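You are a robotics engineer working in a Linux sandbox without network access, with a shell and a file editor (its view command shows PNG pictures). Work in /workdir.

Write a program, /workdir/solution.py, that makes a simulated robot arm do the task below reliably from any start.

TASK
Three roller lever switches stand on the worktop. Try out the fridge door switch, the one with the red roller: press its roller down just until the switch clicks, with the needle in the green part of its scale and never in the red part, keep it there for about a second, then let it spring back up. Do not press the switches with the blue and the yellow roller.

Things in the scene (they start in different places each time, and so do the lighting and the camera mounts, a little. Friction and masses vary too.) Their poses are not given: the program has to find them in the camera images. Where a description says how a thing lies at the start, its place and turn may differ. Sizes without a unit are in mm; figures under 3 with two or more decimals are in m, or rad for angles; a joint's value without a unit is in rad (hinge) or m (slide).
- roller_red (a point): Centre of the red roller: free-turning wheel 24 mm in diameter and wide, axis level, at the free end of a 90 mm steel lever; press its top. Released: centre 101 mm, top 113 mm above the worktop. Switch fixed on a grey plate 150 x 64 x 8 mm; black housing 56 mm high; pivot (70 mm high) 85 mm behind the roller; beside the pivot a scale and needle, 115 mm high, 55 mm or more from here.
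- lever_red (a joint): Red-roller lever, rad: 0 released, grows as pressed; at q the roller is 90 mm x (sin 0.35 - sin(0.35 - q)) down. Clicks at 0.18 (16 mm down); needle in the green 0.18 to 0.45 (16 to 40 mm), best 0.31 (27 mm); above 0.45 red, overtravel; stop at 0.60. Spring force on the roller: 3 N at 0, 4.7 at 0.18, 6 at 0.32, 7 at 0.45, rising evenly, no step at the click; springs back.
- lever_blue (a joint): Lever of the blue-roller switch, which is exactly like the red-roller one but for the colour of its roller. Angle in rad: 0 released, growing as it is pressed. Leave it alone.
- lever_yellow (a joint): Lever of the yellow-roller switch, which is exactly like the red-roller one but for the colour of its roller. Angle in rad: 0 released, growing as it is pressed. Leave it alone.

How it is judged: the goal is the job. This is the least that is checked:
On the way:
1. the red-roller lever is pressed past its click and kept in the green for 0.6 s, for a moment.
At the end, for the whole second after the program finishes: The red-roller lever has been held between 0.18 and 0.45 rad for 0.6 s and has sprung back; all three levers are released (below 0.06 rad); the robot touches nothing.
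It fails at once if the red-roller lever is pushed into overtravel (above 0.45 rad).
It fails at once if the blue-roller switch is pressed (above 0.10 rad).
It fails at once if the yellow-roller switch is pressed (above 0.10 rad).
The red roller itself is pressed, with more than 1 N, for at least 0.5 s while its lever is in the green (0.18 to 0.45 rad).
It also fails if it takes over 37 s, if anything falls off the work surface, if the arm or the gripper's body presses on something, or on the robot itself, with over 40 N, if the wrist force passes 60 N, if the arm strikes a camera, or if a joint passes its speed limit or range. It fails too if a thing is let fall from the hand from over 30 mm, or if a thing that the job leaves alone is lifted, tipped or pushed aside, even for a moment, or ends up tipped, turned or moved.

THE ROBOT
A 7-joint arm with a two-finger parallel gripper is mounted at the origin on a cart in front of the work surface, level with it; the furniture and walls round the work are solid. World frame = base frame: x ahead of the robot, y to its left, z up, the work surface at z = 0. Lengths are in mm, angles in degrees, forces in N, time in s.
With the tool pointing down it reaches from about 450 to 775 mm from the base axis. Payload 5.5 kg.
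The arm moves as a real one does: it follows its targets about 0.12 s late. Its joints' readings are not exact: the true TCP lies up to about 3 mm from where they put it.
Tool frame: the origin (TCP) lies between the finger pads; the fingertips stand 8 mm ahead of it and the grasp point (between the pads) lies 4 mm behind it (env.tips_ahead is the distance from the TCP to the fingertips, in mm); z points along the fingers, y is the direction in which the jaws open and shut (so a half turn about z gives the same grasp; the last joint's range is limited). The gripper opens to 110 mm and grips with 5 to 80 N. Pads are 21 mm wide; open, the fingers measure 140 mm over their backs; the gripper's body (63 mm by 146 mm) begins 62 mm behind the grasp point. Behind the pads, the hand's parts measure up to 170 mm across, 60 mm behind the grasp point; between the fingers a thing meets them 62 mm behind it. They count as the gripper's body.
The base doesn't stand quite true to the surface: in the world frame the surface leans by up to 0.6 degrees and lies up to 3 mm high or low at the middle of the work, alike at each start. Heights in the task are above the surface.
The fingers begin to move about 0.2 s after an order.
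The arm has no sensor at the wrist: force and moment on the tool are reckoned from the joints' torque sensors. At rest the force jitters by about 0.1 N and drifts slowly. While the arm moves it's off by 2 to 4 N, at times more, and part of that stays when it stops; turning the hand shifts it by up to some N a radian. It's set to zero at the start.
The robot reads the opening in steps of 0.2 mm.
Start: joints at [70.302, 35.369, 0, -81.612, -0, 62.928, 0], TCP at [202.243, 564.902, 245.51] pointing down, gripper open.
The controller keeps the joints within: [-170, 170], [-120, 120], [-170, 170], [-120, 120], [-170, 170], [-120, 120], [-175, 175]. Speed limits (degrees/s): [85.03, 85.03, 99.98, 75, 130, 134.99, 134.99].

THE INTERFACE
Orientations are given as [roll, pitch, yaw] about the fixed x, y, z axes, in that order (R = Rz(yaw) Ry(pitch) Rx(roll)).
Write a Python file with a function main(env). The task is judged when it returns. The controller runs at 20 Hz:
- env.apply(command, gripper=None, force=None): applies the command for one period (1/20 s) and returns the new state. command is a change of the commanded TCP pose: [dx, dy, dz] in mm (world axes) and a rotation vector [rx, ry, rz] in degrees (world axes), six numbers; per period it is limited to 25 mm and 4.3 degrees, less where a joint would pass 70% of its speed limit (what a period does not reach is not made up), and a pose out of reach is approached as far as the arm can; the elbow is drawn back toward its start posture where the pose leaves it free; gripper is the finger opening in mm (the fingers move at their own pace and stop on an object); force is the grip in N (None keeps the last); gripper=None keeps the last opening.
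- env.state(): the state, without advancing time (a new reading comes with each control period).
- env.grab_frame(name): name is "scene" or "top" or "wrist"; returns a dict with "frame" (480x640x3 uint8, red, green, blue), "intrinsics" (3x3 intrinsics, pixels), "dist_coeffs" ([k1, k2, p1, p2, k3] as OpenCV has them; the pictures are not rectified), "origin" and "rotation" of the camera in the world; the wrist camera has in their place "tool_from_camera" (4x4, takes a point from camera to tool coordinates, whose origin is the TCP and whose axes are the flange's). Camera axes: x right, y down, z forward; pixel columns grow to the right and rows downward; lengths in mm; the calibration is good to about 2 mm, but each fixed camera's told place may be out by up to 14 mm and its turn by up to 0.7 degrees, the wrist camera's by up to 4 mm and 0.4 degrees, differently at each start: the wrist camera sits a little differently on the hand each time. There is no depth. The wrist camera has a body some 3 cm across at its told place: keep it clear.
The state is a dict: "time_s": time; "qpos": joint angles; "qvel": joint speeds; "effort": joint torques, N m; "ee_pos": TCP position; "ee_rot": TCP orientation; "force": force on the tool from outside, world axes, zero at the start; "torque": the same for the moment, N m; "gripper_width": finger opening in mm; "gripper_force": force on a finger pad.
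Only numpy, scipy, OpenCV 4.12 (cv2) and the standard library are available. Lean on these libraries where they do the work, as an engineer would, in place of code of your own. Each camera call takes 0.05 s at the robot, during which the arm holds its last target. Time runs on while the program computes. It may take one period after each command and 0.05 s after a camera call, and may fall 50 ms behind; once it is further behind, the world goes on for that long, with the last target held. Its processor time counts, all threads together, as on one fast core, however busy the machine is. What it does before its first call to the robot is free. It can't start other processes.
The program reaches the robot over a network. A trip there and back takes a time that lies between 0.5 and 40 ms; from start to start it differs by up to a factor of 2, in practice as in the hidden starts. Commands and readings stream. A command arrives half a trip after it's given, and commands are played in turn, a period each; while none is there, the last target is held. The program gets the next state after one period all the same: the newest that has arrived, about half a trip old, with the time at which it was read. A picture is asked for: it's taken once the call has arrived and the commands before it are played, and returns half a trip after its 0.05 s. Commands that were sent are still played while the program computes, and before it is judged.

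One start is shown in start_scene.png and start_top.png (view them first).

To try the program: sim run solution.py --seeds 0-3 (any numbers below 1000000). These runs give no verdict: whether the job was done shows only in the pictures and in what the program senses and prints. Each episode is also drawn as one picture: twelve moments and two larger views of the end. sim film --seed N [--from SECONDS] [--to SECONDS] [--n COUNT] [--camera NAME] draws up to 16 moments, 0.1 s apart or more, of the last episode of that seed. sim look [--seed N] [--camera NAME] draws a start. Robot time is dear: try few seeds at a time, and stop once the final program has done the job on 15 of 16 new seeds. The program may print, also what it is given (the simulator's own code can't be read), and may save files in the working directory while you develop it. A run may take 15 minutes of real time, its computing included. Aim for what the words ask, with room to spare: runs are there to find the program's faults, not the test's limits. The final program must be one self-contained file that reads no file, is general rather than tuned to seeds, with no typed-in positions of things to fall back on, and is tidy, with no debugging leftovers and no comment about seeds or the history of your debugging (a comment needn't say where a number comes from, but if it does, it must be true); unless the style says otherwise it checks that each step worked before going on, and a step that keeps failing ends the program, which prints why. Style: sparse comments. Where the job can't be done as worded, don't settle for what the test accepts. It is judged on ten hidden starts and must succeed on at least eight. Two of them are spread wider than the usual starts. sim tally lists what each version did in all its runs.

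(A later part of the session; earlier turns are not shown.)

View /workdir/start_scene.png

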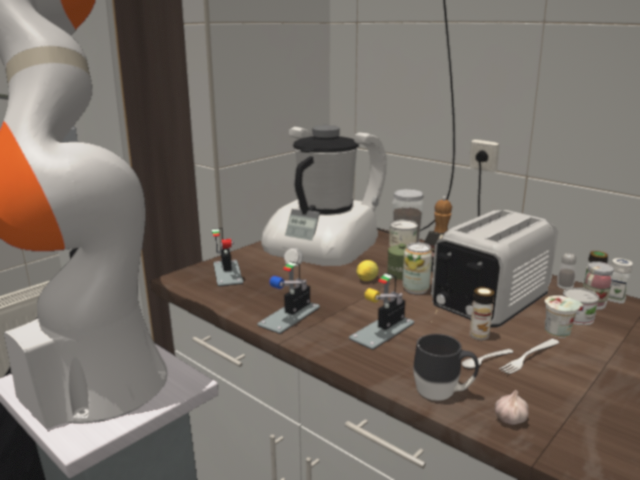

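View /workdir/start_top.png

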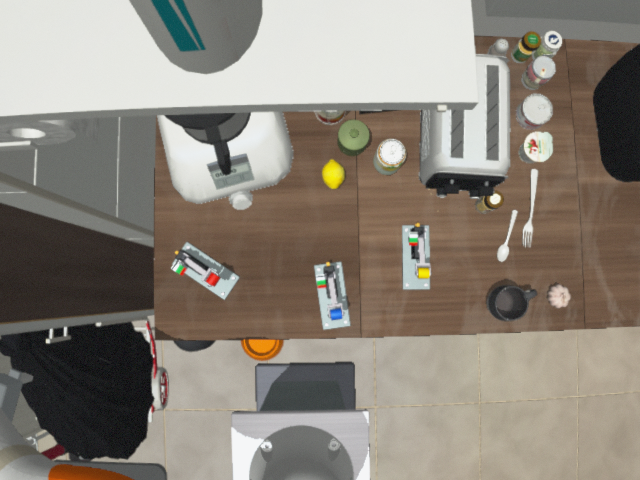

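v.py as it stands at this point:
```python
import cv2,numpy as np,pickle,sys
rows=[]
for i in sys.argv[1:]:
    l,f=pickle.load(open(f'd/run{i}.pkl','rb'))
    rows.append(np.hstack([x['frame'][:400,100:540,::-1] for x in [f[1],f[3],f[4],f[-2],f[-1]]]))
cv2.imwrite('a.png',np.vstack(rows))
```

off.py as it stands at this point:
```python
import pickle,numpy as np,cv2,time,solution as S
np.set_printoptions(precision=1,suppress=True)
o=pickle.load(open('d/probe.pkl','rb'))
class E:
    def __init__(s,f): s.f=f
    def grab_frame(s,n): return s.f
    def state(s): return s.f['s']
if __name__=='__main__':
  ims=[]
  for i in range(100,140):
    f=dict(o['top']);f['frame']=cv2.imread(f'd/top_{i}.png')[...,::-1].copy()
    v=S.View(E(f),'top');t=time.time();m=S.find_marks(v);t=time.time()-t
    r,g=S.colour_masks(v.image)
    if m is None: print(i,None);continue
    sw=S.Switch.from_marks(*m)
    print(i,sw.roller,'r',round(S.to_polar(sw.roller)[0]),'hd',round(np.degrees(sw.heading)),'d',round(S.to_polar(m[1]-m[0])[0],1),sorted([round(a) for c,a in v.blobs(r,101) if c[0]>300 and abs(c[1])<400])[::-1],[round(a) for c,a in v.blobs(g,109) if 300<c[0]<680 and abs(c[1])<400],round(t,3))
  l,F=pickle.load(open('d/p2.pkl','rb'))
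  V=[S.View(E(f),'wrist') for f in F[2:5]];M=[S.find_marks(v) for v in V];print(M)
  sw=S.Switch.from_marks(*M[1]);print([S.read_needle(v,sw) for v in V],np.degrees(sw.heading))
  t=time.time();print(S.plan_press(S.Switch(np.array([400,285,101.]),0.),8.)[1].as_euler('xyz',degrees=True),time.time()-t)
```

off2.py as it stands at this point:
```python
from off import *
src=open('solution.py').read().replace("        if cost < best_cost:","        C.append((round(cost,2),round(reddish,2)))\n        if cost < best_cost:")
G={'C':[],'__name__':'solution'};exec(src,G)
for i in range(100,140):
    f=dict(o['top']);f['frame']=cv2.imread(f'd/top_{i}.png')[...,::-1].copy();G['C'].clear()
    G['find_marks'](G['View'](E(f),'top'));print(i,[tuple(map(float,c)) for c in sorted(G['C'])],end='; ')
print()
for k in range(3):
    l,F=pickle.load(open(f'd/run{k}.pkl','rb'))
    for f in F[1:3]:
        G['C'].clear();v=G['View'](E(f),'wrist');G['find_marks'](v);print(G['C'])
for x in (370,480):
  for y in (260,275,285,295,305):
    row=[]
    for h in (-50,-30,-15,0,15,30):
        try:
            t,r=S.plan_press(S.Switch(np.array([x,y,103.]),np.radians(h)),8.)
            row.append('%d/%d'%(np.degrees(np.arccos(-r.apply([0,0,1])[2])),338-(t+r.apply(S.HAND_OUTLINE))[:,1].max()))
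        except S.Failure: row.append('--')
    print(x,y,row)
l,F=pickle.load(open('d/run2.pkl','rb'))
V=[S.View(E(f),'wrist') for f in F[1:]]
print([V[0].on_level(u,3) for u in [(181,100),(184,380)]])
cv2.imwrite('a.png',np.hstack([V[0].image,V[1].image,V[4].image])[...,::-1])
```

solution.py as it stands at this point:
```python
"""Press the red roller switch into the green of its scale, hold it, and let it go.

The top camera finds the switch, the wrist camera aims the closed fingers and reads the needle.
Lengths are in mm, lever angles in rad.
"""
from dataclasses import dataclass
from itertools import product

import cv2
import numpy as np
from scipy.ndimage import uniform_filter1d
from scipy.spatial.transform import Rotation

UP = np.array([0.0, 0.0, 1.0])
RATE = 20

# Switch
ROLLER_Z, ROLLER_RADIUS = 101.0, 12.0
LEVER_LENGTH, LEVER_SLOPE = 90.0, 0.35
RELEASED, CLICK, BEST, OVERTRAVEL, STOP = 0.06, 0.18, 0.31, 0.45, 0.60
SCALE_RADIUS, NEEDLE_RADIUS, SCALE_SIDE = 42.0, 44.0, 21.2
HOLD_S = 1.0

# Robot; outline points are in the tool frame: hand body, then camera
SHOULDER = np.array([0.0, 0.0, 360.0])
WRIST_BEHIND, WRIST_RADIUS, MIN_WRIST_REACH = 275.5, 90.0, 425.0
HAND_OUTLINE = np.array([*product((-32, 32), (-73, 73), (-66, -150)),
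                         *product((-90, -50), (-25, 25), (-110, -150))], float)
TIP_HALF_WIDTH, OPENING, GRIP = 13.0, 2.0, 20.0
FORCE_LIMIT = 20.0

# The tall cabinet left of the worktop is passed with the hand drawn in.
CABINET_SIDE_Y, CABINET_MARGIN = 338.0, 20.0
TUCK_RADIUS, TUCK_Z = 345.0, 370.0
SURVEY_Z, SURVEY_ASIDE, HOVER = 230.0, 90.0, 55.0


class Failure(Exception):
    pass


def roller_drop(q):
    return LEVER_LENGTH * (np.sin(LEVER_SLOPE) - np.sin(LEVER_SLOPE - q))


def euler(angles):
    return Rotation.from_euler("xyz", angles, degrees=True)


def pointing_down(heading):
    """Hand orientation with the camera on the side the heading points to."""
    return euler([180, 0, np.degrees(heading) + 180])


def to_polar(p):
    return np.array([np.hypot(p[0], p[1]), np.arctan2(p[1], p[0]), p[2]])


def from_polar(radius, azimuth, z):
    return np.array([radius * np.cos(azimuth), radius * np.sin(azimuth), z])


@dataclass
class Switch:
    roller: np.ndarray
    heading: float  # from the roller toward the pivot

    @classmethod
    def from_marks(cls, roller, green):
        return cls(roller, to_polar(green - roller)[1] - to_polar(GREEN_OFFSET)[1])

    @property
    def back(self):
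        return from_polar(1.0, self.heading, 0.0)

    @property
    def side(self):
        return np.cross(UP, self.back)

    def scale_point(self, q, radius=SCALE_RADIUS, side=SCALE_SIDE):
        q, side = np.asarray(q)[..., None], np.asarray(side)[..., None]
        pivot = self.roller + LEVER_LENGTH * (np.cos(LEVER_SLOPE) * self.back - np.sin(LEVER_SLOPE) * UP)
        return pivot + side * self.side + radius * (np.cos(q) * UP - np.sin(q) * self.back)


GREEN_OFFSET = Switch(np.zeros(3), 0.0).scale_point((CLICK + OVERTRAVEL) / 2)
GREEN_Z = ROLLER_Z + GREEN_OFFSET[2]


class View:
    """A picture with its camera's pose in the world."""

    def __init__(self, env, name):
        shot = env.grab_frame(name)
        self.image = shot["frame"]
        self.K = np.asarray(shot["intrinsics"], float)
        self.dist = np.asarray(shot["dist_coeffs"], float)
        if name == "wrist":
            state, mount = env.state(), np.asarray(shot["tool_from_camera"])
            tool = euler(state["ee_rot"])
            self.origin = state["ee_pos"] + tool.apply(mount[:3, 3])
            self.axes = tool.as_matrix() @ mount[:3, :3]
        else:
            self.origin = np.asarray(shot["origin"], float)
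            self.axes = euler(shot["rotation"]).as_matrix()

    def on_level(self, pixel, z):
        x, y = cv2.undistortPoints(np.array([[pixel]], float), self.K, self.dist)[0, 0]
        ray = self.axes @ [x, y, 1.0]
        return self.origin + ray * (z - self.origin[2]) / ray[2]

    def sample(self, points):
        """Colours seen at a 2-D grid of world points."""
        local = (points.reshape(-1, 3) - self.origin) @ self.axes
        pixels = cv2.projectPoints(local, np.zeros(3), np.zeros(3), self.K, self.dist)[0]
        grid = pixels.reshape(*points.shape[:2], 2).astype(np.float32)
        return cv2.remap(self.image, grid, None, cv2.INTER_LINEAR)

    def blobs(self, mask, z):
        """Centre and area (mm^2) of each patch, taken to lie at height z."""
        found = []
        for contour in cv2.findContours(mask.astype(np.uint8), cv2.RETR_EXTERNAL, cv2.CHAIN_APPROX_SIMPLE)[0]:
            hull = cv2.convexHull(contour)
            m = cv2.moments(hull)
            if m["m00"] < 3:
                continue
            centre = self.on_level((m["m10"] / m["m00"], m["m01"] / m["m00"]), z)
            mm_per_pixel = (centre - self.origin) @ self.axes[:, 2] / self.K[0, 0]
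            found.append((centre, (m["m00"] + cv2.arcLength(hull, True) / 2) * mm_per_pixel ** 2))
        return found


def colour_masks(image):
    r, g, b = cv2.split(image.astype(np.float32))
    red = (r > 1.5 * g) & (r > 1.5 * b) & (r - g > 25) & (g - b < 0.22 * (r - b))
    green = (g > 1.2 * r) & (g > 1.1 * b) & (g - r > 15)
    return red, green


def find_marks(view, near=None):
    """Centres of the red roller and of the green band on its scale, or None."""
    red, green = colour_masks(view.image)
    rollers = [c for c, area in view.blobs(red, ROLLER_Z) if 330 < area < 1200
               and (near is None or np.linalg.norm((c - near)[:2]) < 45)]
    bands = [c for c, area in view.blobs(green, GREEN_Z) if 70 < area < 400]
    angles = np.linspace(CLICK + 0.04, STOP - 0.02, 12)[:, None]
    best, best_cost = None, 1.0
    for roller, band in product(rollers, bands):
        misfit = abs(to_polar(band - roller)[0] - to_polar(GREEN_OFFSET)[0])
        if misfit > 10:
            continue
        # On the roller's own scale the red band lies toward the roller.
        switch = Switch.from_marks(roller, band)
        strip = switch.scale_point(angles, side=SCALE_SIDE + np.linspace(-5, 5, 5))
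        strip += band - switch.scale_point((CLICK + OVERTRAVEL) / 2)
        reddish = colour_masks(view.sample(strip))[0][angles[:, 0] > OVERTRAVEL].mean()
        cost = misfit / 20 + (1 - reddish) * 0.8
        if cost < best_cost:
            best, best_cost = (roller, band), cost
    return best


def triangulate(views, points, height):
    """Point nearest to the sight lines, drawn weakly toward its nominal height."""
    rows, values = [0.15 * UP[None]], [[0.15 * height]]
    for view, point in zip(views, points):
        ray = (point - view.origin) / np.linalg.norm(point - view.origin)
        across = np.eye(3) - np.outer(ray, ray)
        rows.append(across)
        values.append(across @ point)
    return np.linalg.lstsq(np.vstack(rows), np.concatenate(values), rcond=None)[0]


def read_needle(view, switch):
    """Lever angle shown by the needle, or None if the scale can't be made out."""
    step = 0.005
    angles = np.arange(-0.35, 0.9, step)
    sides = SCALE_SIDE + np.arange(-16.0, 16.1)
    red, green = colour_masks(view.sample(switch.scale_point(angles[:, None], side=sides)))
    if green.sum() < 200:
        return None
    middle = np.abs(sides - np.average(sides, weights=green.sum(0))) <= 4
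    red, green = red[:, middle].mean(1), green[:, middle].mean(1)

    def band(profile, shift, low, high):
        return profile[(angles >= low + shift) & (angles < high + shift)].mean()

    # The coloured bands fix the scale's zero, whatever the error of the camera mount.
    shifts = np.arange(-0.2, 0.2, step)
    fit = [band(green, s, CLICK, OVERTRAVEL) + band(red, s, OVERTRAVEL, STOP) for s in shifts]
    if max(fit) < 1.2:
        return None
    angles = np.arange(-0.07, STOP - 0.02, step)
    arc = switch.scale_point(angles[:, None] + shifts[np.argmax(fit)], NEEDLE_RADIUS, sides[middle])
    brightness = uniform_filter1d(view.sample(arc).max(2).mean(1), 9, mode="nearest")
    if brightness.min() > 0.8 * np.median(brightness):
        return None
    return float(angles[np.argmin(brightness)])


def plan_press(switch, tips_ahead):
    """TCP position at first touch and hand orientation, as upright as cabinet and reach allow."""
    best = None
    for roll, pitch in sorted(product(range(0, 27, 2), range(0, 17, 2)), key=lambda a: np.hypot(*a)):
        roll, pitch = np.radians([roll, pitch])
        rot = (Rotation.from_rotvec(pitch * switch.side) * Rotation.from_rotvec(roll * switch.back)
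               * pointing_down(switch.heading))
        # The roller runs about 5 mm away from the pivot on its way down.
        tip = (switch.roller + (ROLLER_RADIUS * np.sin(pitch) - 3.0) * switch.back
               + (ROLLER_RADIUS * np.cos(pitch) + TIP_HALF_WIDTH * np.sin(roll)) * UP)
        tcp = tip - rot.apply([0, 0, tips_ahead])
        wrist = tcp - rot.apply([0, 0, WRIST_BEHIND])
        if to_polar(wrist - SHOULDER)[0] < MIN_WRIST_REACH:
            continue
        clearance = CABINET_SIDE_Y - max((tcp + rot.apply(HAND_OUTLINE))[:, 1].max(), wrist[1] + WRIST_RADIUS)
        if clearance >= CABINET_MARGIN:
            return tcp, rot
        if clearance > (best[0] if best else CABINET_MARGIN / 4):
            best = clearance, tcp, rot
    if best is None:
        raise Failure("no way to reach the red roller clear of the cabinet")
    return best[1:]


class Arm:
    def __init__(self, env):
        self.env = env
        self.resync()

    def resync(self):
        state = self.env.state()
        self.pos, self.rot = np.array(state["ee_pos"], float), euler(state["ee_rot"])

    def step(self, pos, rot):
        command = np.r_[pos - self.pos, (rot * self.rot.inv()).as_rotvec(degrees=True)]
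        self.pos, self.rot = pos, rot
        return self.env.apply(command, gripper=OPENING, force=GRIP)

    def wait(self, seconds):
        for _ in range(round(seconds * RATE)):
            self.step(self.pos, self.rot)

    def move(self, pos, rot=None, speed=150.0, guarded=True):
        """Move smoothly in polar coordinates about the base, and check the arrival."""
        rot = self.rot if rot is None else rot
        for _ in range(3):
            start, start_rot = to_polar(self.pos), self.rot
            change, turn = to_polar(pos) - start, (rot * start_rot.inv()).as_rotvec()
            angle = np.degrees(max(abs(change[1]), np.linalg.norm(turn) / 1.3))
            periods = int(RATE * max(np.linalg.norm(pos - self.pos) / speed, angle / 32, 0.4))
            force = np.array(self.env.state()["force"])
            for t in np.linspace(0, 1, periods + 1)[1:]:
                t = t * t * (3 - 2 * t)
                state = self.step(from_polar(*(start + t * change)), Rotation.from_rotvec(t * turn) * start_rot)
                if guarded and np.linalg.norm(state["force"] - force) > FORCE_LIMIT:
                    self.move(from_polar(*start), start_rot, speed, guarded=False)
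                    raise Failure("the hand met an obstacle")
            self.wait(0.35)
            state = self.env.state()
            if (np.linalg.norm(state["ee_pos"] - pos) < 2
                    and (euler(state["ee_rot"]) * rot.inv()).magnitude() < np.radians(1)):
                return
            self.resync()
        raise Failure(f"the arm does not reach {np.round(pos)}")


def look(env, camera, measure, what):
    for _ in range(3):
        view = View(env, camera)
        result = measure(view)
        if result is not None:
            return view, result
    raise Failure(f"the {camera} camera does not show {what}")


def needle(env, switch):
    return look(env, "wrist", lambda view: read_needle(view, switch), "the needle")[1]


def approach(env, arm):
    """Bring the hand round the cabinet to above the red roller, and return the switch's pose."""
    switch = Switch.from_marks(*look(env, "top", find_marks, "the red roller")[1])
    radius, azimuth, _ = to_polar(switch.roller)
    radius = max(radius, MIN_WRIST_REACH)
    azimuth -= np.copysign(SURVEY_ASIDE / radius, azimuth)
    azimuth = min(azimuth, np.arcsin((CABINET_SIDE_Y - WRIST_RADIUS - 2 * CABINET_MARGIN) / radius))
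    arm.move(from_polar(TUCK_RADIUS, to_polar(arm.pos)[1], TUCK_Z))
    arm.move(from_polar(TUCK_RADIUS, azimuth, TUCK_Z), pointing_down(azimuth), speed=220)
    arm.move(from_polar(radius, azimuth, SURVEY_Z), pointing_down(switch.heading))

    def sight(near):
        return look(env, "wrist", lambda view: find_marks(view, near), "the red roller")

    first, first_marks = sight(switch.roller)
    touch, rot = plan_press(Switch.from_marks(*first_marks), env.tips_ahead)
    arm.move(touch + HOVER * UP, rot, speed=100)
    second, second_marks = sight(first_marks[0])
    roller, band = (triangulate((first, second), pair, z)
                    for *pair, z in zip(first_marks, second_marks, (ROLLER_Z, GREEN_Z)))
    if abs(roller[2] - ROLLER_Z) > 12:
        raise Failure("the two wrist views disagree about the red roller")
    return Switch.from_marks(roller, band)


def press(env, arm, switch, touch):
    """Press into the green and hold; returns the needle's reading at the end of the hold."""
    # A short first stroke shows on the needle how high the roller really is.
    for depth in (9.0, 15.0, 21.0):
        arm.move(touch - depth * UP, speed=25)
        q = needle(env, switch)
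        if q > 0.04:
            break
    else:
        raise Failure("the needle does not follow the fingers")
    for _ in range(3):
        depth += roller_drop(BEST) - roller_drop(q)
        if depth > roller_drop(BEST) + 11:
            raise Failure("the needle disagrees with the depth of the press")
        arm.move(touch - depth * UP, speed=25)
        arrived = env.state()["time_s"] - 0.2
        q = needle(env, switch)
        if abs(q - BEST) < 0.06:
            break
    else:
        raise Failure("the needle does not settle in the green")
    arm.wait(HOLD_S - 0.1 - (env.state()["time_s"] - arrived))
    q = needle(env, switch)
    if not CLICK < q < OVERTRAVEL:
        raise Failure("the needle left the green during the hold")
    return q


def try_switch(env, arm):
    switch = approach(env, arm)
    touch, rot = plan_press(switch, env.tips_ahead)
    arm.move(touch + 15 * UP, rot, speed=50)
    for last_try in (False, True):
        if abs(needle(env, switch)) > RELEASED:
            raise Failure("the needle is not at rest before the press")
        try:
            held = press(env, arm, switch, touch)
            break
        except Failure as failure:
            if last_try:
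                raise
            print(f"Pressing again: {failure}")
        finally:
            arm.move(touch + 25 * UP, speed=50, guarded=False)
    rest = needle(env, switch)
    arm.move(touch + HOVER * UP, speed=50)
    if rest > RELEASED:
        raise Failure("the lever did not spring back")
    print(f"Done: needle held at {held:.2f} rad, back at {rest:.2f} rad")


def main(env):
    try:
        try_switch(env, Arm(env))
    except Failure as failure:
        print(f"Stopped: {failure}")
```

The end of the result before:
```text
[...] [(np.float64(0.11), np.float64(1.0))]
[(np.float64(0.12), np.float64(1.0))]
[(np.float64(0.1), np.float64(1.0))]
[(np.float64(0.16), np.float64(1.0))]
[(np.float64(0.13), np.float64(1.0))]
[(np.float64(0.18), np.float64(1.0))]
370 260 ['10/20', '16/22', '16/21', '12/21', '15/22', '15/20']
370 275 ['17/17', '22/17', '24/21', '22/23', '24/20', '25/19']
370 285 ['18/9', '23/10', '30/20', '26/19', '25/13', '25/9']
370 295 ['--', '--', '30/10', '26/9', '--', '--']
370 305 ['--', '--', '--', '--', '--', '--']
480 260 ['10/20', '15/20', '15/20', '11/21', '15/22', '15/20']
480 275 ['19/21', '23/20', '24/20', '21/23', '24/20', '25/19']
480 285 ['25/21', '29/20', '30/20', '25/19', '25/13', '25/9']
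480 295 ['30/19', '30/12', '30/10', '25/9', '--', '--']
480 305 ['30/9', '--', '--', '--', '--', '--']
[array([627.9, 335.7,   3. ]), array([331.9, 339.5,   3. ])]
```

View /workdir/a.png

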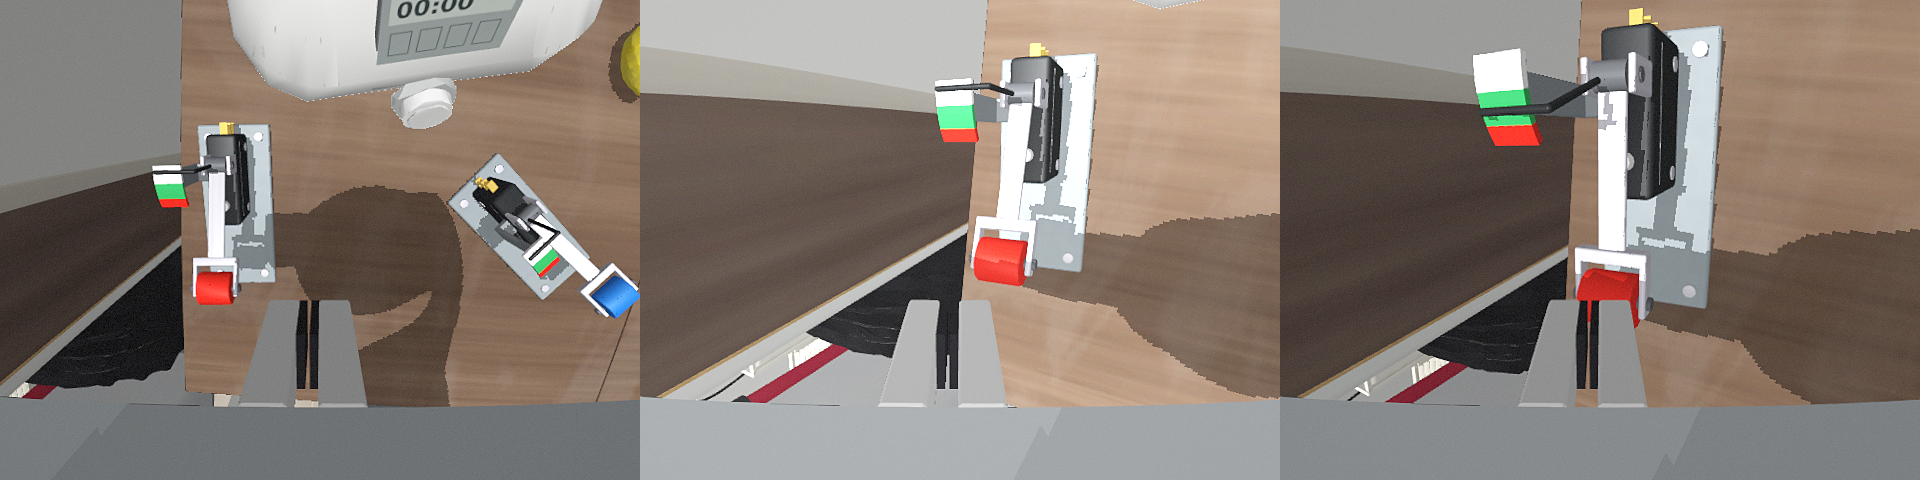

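```bash
cd /workdir; sed -i 's/best, best_cost = None, 1.0/best, best_cost = None, 0.75/' solution.py; sim run solution.py --seeds 2000-2005
```

```text
seed 2000: ran (15.84 s)
  peaks (forces smoothed over 0.04 s; joint_speed as a share of its limit): {'wrist_N': 3.61, 'joint_speed': 0.43}
  printed:
    Pressing again: the wrist camera does not show the needle
    Stopped: the wrist camera does not show the needle
seed 2001: ran (16.22 s)
  peaks (forces smoothed over 0.04 s; joint_speed as a share of its limit): {'wrist_N': 5.77, 'joint_speed': 0.4}
  printed:
    Done: needle held at 0.31 rad, back at -0.00 rad
seed 2002: ran (16.22 s)
  peaks (forces smoothed over 0.04 s; joint_speed as a share of its limit): {'wrist_N': 5.63, 'joint_speed': 0.42}
  printed:
    Done: needle held at 0.32 rad, back at 0.00 rad
seed 2003: ran (15.35 s)
  peaks (forces smoothed over 0.04 s; joint_speed as a share of its limit): {'wrist_N': 5.56, 'joint_speed': 0.45}
  printed:
    Done: needle held at 0.31 rad, back at 0.00 rad
seed 2004: ran (15.03 s)
  peaks (forces smoothed over 0.04 s; joint_speed as a share of its limit): {'wrist_N': 5.58, 'joint_speed': 0.4}
  printed:
    Done: needle held at 0.31 rad, back at -0.01 rad
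seed 2005: ran (17.2 s)
  peaks (forces smoothed over 0.04 s; joint_speed as a share of its limit): {'wrist_N': 5.83, 'joint_speed': 0.4}
  printed:
    Done: needle held at 0.31 rad, back at 0.00 rad
seed 2000 drawn, picture: /workdir/pics/film_11_2000.png
seed 2001 drawn, picture: /workdir/pics/film_11_2001.png
seed 2002 drawn, picture: /workdir/pics/film_11_2002.png
seed 2003 drawn, picture: /workdir/pics/film_11_2003.png
seed 2004 drawn, picture: /workdir/pics/film_11_2004.png
seed 2005 drawn, picture: /workdir/pics/film_11_2005.png
6 run
```

```bash
cd /workdir; cat solution.py tail.txt > dbg.py; sim run dbg.py --seeds 2000; python3 v.py 3
```

View /workdir/a.png

```text
seed 2000: ran (15.84 s)
  peaks (forces smoothed over 0.04 s; joint_speed as a share of its limit): {'wrist_N': 3.61, 'joint_speed': 0.43}
  printed:
    roller [479.8 -83.6 101. ] 2.6 touch [476.8 -83.8 121. ] [ 180.    0. -177.]
    roller [481.  -81.9 105. ] 1.9 touch [478. -82. 125.] [ 180.    0. -178.]
    t 9.06 z 140.0 q None F [ 1.7 -0.8  1.1]
    t 9.12 z 140.0 q -0.005 F [ 1.8 -1.   0.9]
    t 10.48 z 116.1 q None F [1.8 0.2 4.5]
    t 10.54 z 116.1 q None F [1.8 0.3 4.5]
    t 10.60 z 116.1 q None F [ 1.7 -0.1  4.8]
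    Pressing again: the wrist camera does not show the needle
    t 11.66 z 150.0 q -0.005 F [ 2.6 -1.3 -0.3]
    t 13.42 z 116.1 q None F [ 2.6 -1.4  4.8]
    t 13.47 z 116.1 q None F [ 2.9 -1.4  4.9]
    t 13.53 z 116.1 q None F [ 2.6 -1.3  5.1]
    Stopped: the wrist camera does not show the needle
    qmin [  -7.   -5.  -32. -114.   -3.   38.  -21.] qmax [ 70.  35.   0. -82.  13.  71.   3.]
    saved 3
seed 2000 drawn, picture: /workdir/pics/film_12_2000.png
1 run
```

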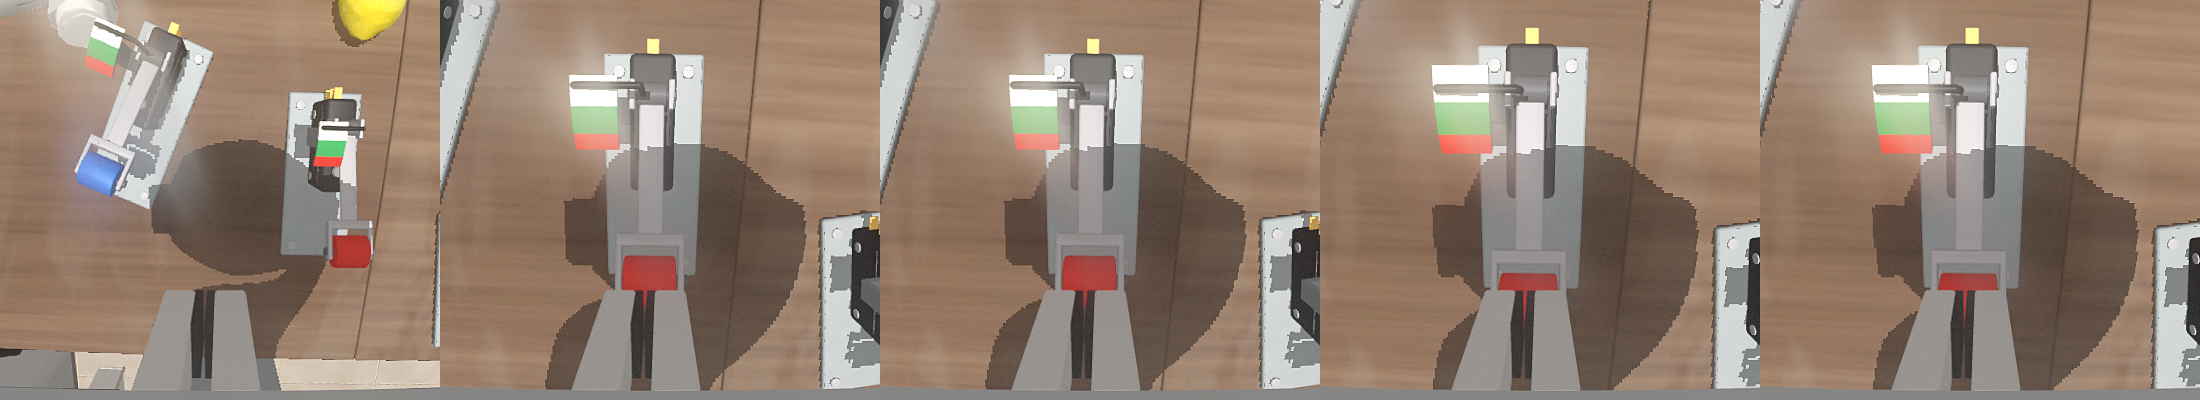

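```bash
cd /workdir; cat > off3.py <<'E'
from off import *
l,F=pickle.load(open('d/run3.pkl','rb'))
sw=S.Switch(np.array([481,-81.9,105.]),np.radians(1.9))
v=S.View(E(F[5]),'wrist');a=np.arange(-.15,.7,.02)
P=v.sample(sw.scale_point(a[:,None],side=21.2+np.arange(-4,5))).mean(1)
for x,p in zip(a,P):print(round(x,2),p.round())
r,g=S.colour_masks(v.image);im=v.image.copy();im[r]=(255,0,0);im[g]=(0,255,0)
v1=S.View(E(F[1]),'wrist');r,g=S.colour_masks(v1.image);im1=v1.image.copy();im1[r]=(255,0,0);im1[g]=(0,255,0)
cv2.imwrite('a.png',cv2.resize(np.hstack([v.image[:300,180:380],im[:300,180:380],im1[:300,150:500]])[...,::-1],None,fx=2.5,fy=2.5))
E
python3 off3.py
```

View /workdir/a.png

```text
-0.15 [193. 176. 159.]
-0.13 [195. 179. 162.]
-0.11 [195. 179. 162.]
-0.09 [247. 239. 226.]
-0.07 [255. 255. 255.]
-0.05 [255. 255. 255.]
-0.03 [255. 255. 255.]
-0.01 [255. 255. 255.]
0.01 [255. 255. 255.]
0.03 [255. 255. 255.]
0.05 [174. 166. 152.]
0.07 [188. 181. 170.]
0.09 [185. 178. 165.]
0.11 [190. 184. 170.]
0.13 [230. 226. 215.]
0.15 [255. 255. 255.]
0.17 [255. 255. 254.]
0.19 [182. 218. 169.]
0.21 [187. 220. 173.]
0.23 [186. 218. 171.]
0.25 [185. 218. 170.]
0.27 [183. 214. 167.]
0.29 [181. 212. 163.]
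0.31 [180. 211. 161.]
0.33 [179. 211. 160.]
0.35 [177. 209. 157.]
0.37 [175. 205. 154.]
0.39 [174. 205. 152.]
0.41 [172. 204. 149.]
0.43 [165. 206. 148.]
0.45 [242. 151. 129.]
0.47 [247. 142. 124.]
0.49 [246. 140. 122.]
0.51 [246. 136. 119.]
0.53 [244. 135. 117.]
0.55 [242. 131. 114.]
0.57 [243. 129. 112.]
0.59 [242. 125. 108.]
0.61 [249. 119. 103.]
0.63 [176. 140. 120.]
0.65 [172. 140. 119.]
0.67 [172. 138. 118.]
0.69 [171. 138. 119.]
```

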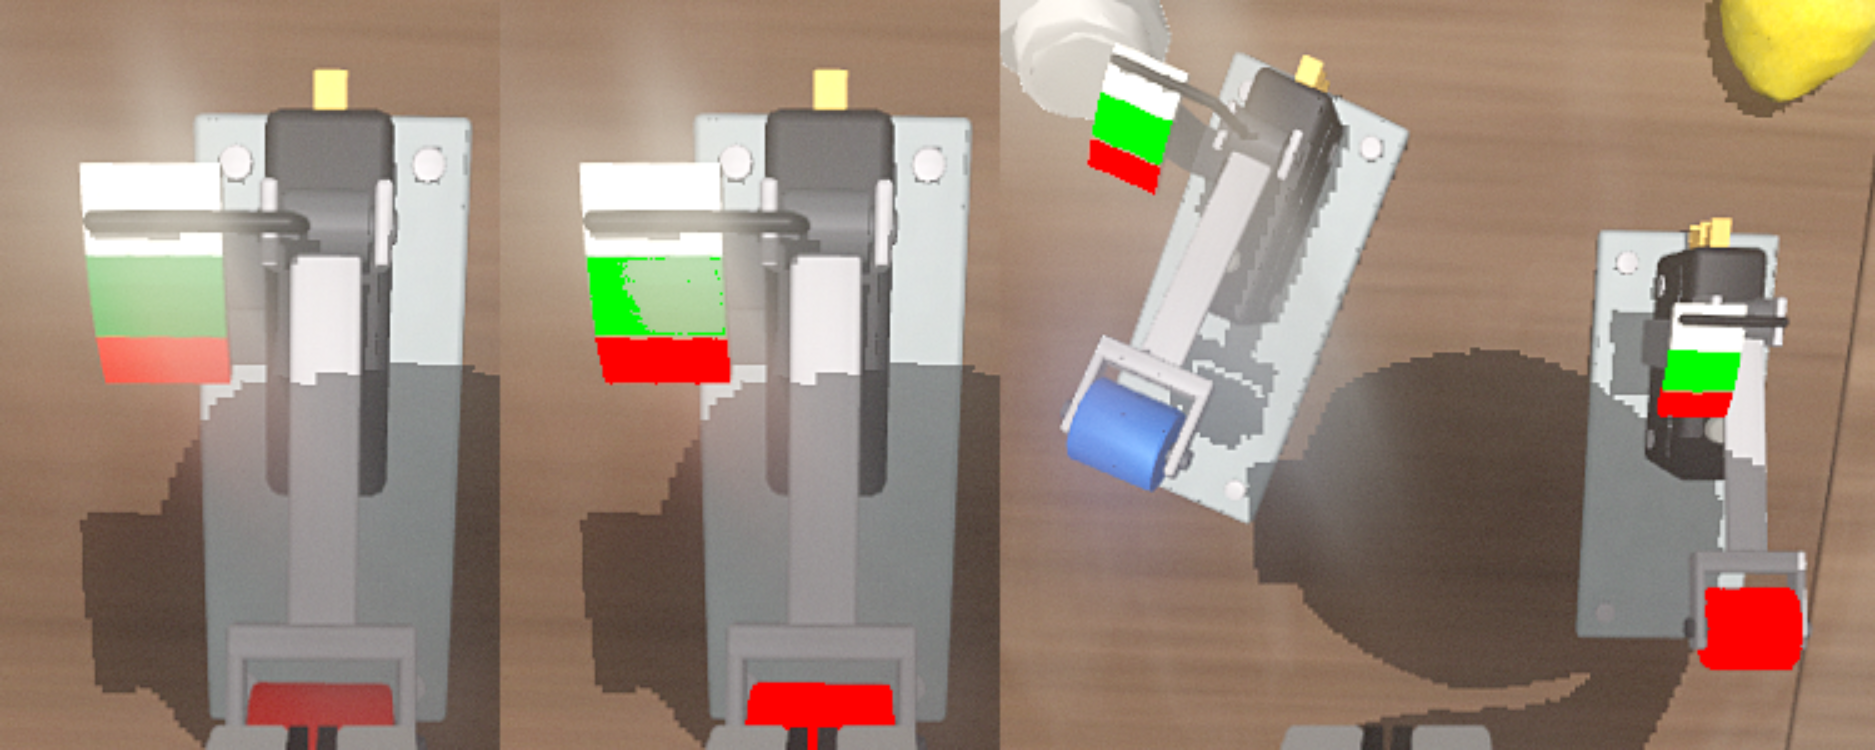

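```bash
cd /workdir; python3 - <<'E'
s=open('solution.py').read()
def rep(a,b):
    global s
    assert s.count(a)==1,a
    s=s.replace(a,b)
rep("import uniform_filter1d","import grey_closing, uniform_filter1d")
rep("""    red = (r > 1.5 * g) & (r > 1.5 * b) & (r - g > 25) & (g - b < 0.22 * (r - b))
    green = (g > 1.2 * r) & (g > 1.1 * b) & (g - r > 15)
""","""    red = (r > 1.4 * np.maximum(g, b)) & (r - g > 25) & (g - b < 0.22 * (r - b))
    green = g - np.maximum(r, b) > np.maximum(0.06 * g, 9)
""")
rep("""    angles = np.arange(-0.07, STOP - 0.02, step)
    arc = switch.scale_point(angles[:, None] + shifts[np.argmax(fit)], NEEDLE_RADIUS, sides[middle])
    brightness = uniform_filter1d(view.sample(arc).max(2).mean(1), 9, mode="nearest")
    if brightness.min() > 0.8 * np.median(brightness):
        return None
    return float(angles[np.argmin(brightness)])
""","""    arc = switch.scale_point(angles[:, None] + shifts[np.argmax(fit)], NEEDLE_RADIUS, sides[middle])
    brightness = view.sample(arc).max(2).mean(1) + 1
    # The needle is a thin line darker than its surroundings, even through haze on the lens.
    contrast = uniform_filter1d(1 - brightness / grey_closing(brightness, 31), 11)
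    contrast[(angles < -0.05) | (angles > STOP - 0.04)] = 0
    return float(angles[np.argmax(contrast)]) if contrast.max() > 0.07 else None
""")
i=s.index("def try_switch");j=s.index("def main")
s=s[:i]+'''def press_and_release(env, arm, switch, twist):
    touch, rot = plan_press(Switch(switch.roller, switch.heading + twist), env.tips_ahead)
    arm.move(touch + CLEAR * UP, rot, speed=50)
    if abs(needle(env, switch)) > RELEASED:
        raise Failure("the needle is not at rest before the press")
    try:
        return press(env, arm, switch, touch)
    finally:
        arm.move(touch + CLEAR * UP, speed=50, guarded=False)


def try_switch(env, arm):
    switch = approach(env, arm)
    # Turning the hand moves the scale to another part of the picture.
    for twist in (0, -25, 25):
        try:
            held = press_and_release(env, arm, switch, np.radians(twist))
            break
        except Failure as failure:
            print(f"Press failed: {failure}")
    else:
        raise Failure("the press failed three times")
    rest = needle(env, switch)
    arm.move(arm.pos + (HOVER - CLEAR) * UP, speed=50)
    if rest > RELEASED:
        raise Failure("the lever did not spring back")
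    print(f"Done: needle held at {held:.2f} rad, back at {rest:.2f} rad")


'''+s[j:]
rep("SURVEY_Z, SURVEY_ASIDE, HOVER = 230.0, 90.0, 55.0","SURVEY_Z, SURVEY_ASIDE = 230.0, 90.0\nHOVER, CLEAR = 55.0, 22.0")
rep("    arm.move(touch + CLEAR * UP, rot, speed=50)\n","    arm.move(touch + CLEAR * UP, rot, speed=50)\n")
open('solution.py','w').write(s)
E
cat > off4.py <<'E'
from off import *
rng=np.random.default_rng(0)
def smear(im,c,a,sig):
    im=im.astype('f4');y,x=np.mgrid[:480,:640];w=(a*np.exp(-((x-c[0])**2+(y-c[1])**2)/2/sig**2))[...,None]
    b=cv2.GaussianBlur(im,(0,0),22)*1.1+20
    return np.clip(im*(1-w)+w*b+rng.normal(0,1.5,im.shape),0,255).astype('u1')
def px(v,p): return cv2.projectPoints(((p-v.origin)@v.axes)[None],np.zeros(3),np.zeros(3),v.K,v.dist)[0][0,0]
res={}
for i in range(100,140):
    f=dict(o['top']);f['frame']=cv2.imread(f'd/top_{i}.png')[...,::-1].copy();v=S.View(E(f),'top');m=S.find_marks(v)
    res.setdefault('d',[]).append(round(S.to_polar(m[0])[0]))
    for a in (.5,.65,.75):
        v.image=smear(f['frame'],px(v,(m[0]+m[1])/2),a,45);k=S.find_marks(v)
        res.setdefault(a,[]).append(-1 if k is None else round(np.linalg.norm(k[0]-m[0])))
for k in res: print(k,res[k])
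for k in range(4):
    l,F=pickle.load(open(f'd/run{k}.pkl','rb'));V=[S.View(E(f),'wrist') for f in F[1:]]
    M=[S.find_marks(v) for v in V[:2]]
    sw=S.Switch.from_marks(*(S.triangulate(V[:2],p,z) for *p,z in zip(*M,(101,S.GREEN_Z))));print(k,sw)
    for v,m in zip(V[:2],M):
        im=v.image;out=[]
        for a in (.5,.65,.75):
            for t in (0,1):
                v.image=smear(im,px(v,m[t]),a,50);r=S.find_marks(v,m[0]);out.append(None if r is None else round(float(np.linalg.norm(r[t]-m[t])),1))
        print('  marks',out)
    for v in V[2:8]:
        im=v.image;out=[S.read_needle(v,sw)]
        for a in (.5,.65,.75,.85):
            v.image=smear(im,px(v,sw.scale_point(.2)),a,50);out.append(S.read_needle(v,sw))
        print('  ',[q if q is None else round(q,3) for q in out])
E
python3 off4.py
```

```text
d [524, 393, 573, 522, 534, 481, 467, 478, 527, 487, 388, 442, 491, 427, 425, 468, 528, 517, 530, 550, 513, 441, 452, 457, 405, 452, 523, 511, 505, 435, 434, 434, 432, 594, 442, 549, 415, 427, 458, 582]
0.5 [1, 1, 0, 1, 0, 0, 0, 0, 0, 0, 0, 0, 0, 0, 0, 0, 0, 1, 0, 1, 1, 0, 0, 0, 0, 0, 0, 0, 1, 0, 0, 1, 0, 1, 0, 0, 1, 0, 0, 0]
0.65 [1, 1, 0, 0, 0, 0, 0, 0, 0, 1, 0, 0, 0, 0, 1, 1, 0, 1, 0, 0, 1, 0, 0, 0, 0, 1, 0, 0, 1, 0, 0, 0, 0, 1, 0, 0, 0, 0, 1, 1]
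0.75 [1, 0, -1, 0, 1, 0, 1, 0, 0, 1, 0, 1, 1, 1, 1, 1, -1, 1, 1, 0, 1, 1, 0, 0, 0, 1, 0, 1, 1, 0, 1, 1, 1, 1, 1, 1, 0, 0, 0, 1]
0 Switch(roller=array([427.2, -38.1, 104.8]), heading=np.float64(0.27668254997510194))
  marks [0.1, 0.1, 0.4, 0.1, 0.5, None]
  marks [0.1, 0.1, 0.3, 0.1, 0.9, None]
   [-0.005, -0.005, -0.01, -0.02, -0.025]
   [0.08, 0.08, 0.08, 0.06, 0.06]
   [0.31, 0.31, 0.315, 0.315, 0.315]
   [0.31, 0.31, 0.315, 0.315, 0.315]
   [-0.005, -0.005, -0.01, -0.02, None]
1 Switch(roller=array([521.4, 181.6, 105.4]), heading=np.float64(-0.44771977534551327))
  marks [0.0, 0.1, 0.0, 0.2, 0.2, 0.4]
  marks [0.0, 0.0, 0.1, 0.0, 0.2, None]
   [-0.005, -0.005, -0.015, -0.025, None]
   [0.1, 0.095, 0.095, 0.075, 0.075]
   [0.305, 0.31, 0.31, 0.315, 0.305]
   [0.305, 0.31, 0.31, 0.315, 0.315]
   [-0.005, -0.005, -0.01, -0.025, None]
2 Switch(roller=array([491.2, 277.3,  99.9]), heading=np.float64(0.06682950721253256))
  marks [0.0, 0.0, 0.2, 0.3, 1.4, 0.2]
  marks [0.1, 0.0, 0.0, None, 0.1, None]
   [-0.02, -0.025, -0.04, -0.045, None]
   [0.16, 0.16, 0.16, 0.135, 0.14]
   [0.32, 0.315, 0.315, 0.295, 0.29]
   [0.32, 0.32, 0.315, 0.295, 0.29]
   [-0.02, -0.02, -0.035, None, None]
3 Switch(roller=array([481.1, -81.8, 105.1]), heading=np.float64(0.03087492959322241))
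  marks [0.0, 0.1, 0.3, 0.0, 0.2, None]
  marks [0.2, None, 0.2, None, 0.3, None]
   [0.0, None, None, None, None]
   [0.0, None, None, None, None]
   [0.075, 0.065, None, None, None]
   [0.075, 0.06, None, None, None]
   [0.075, 0.06, None, None, None]
   [0.0, None, None, None, None]
```

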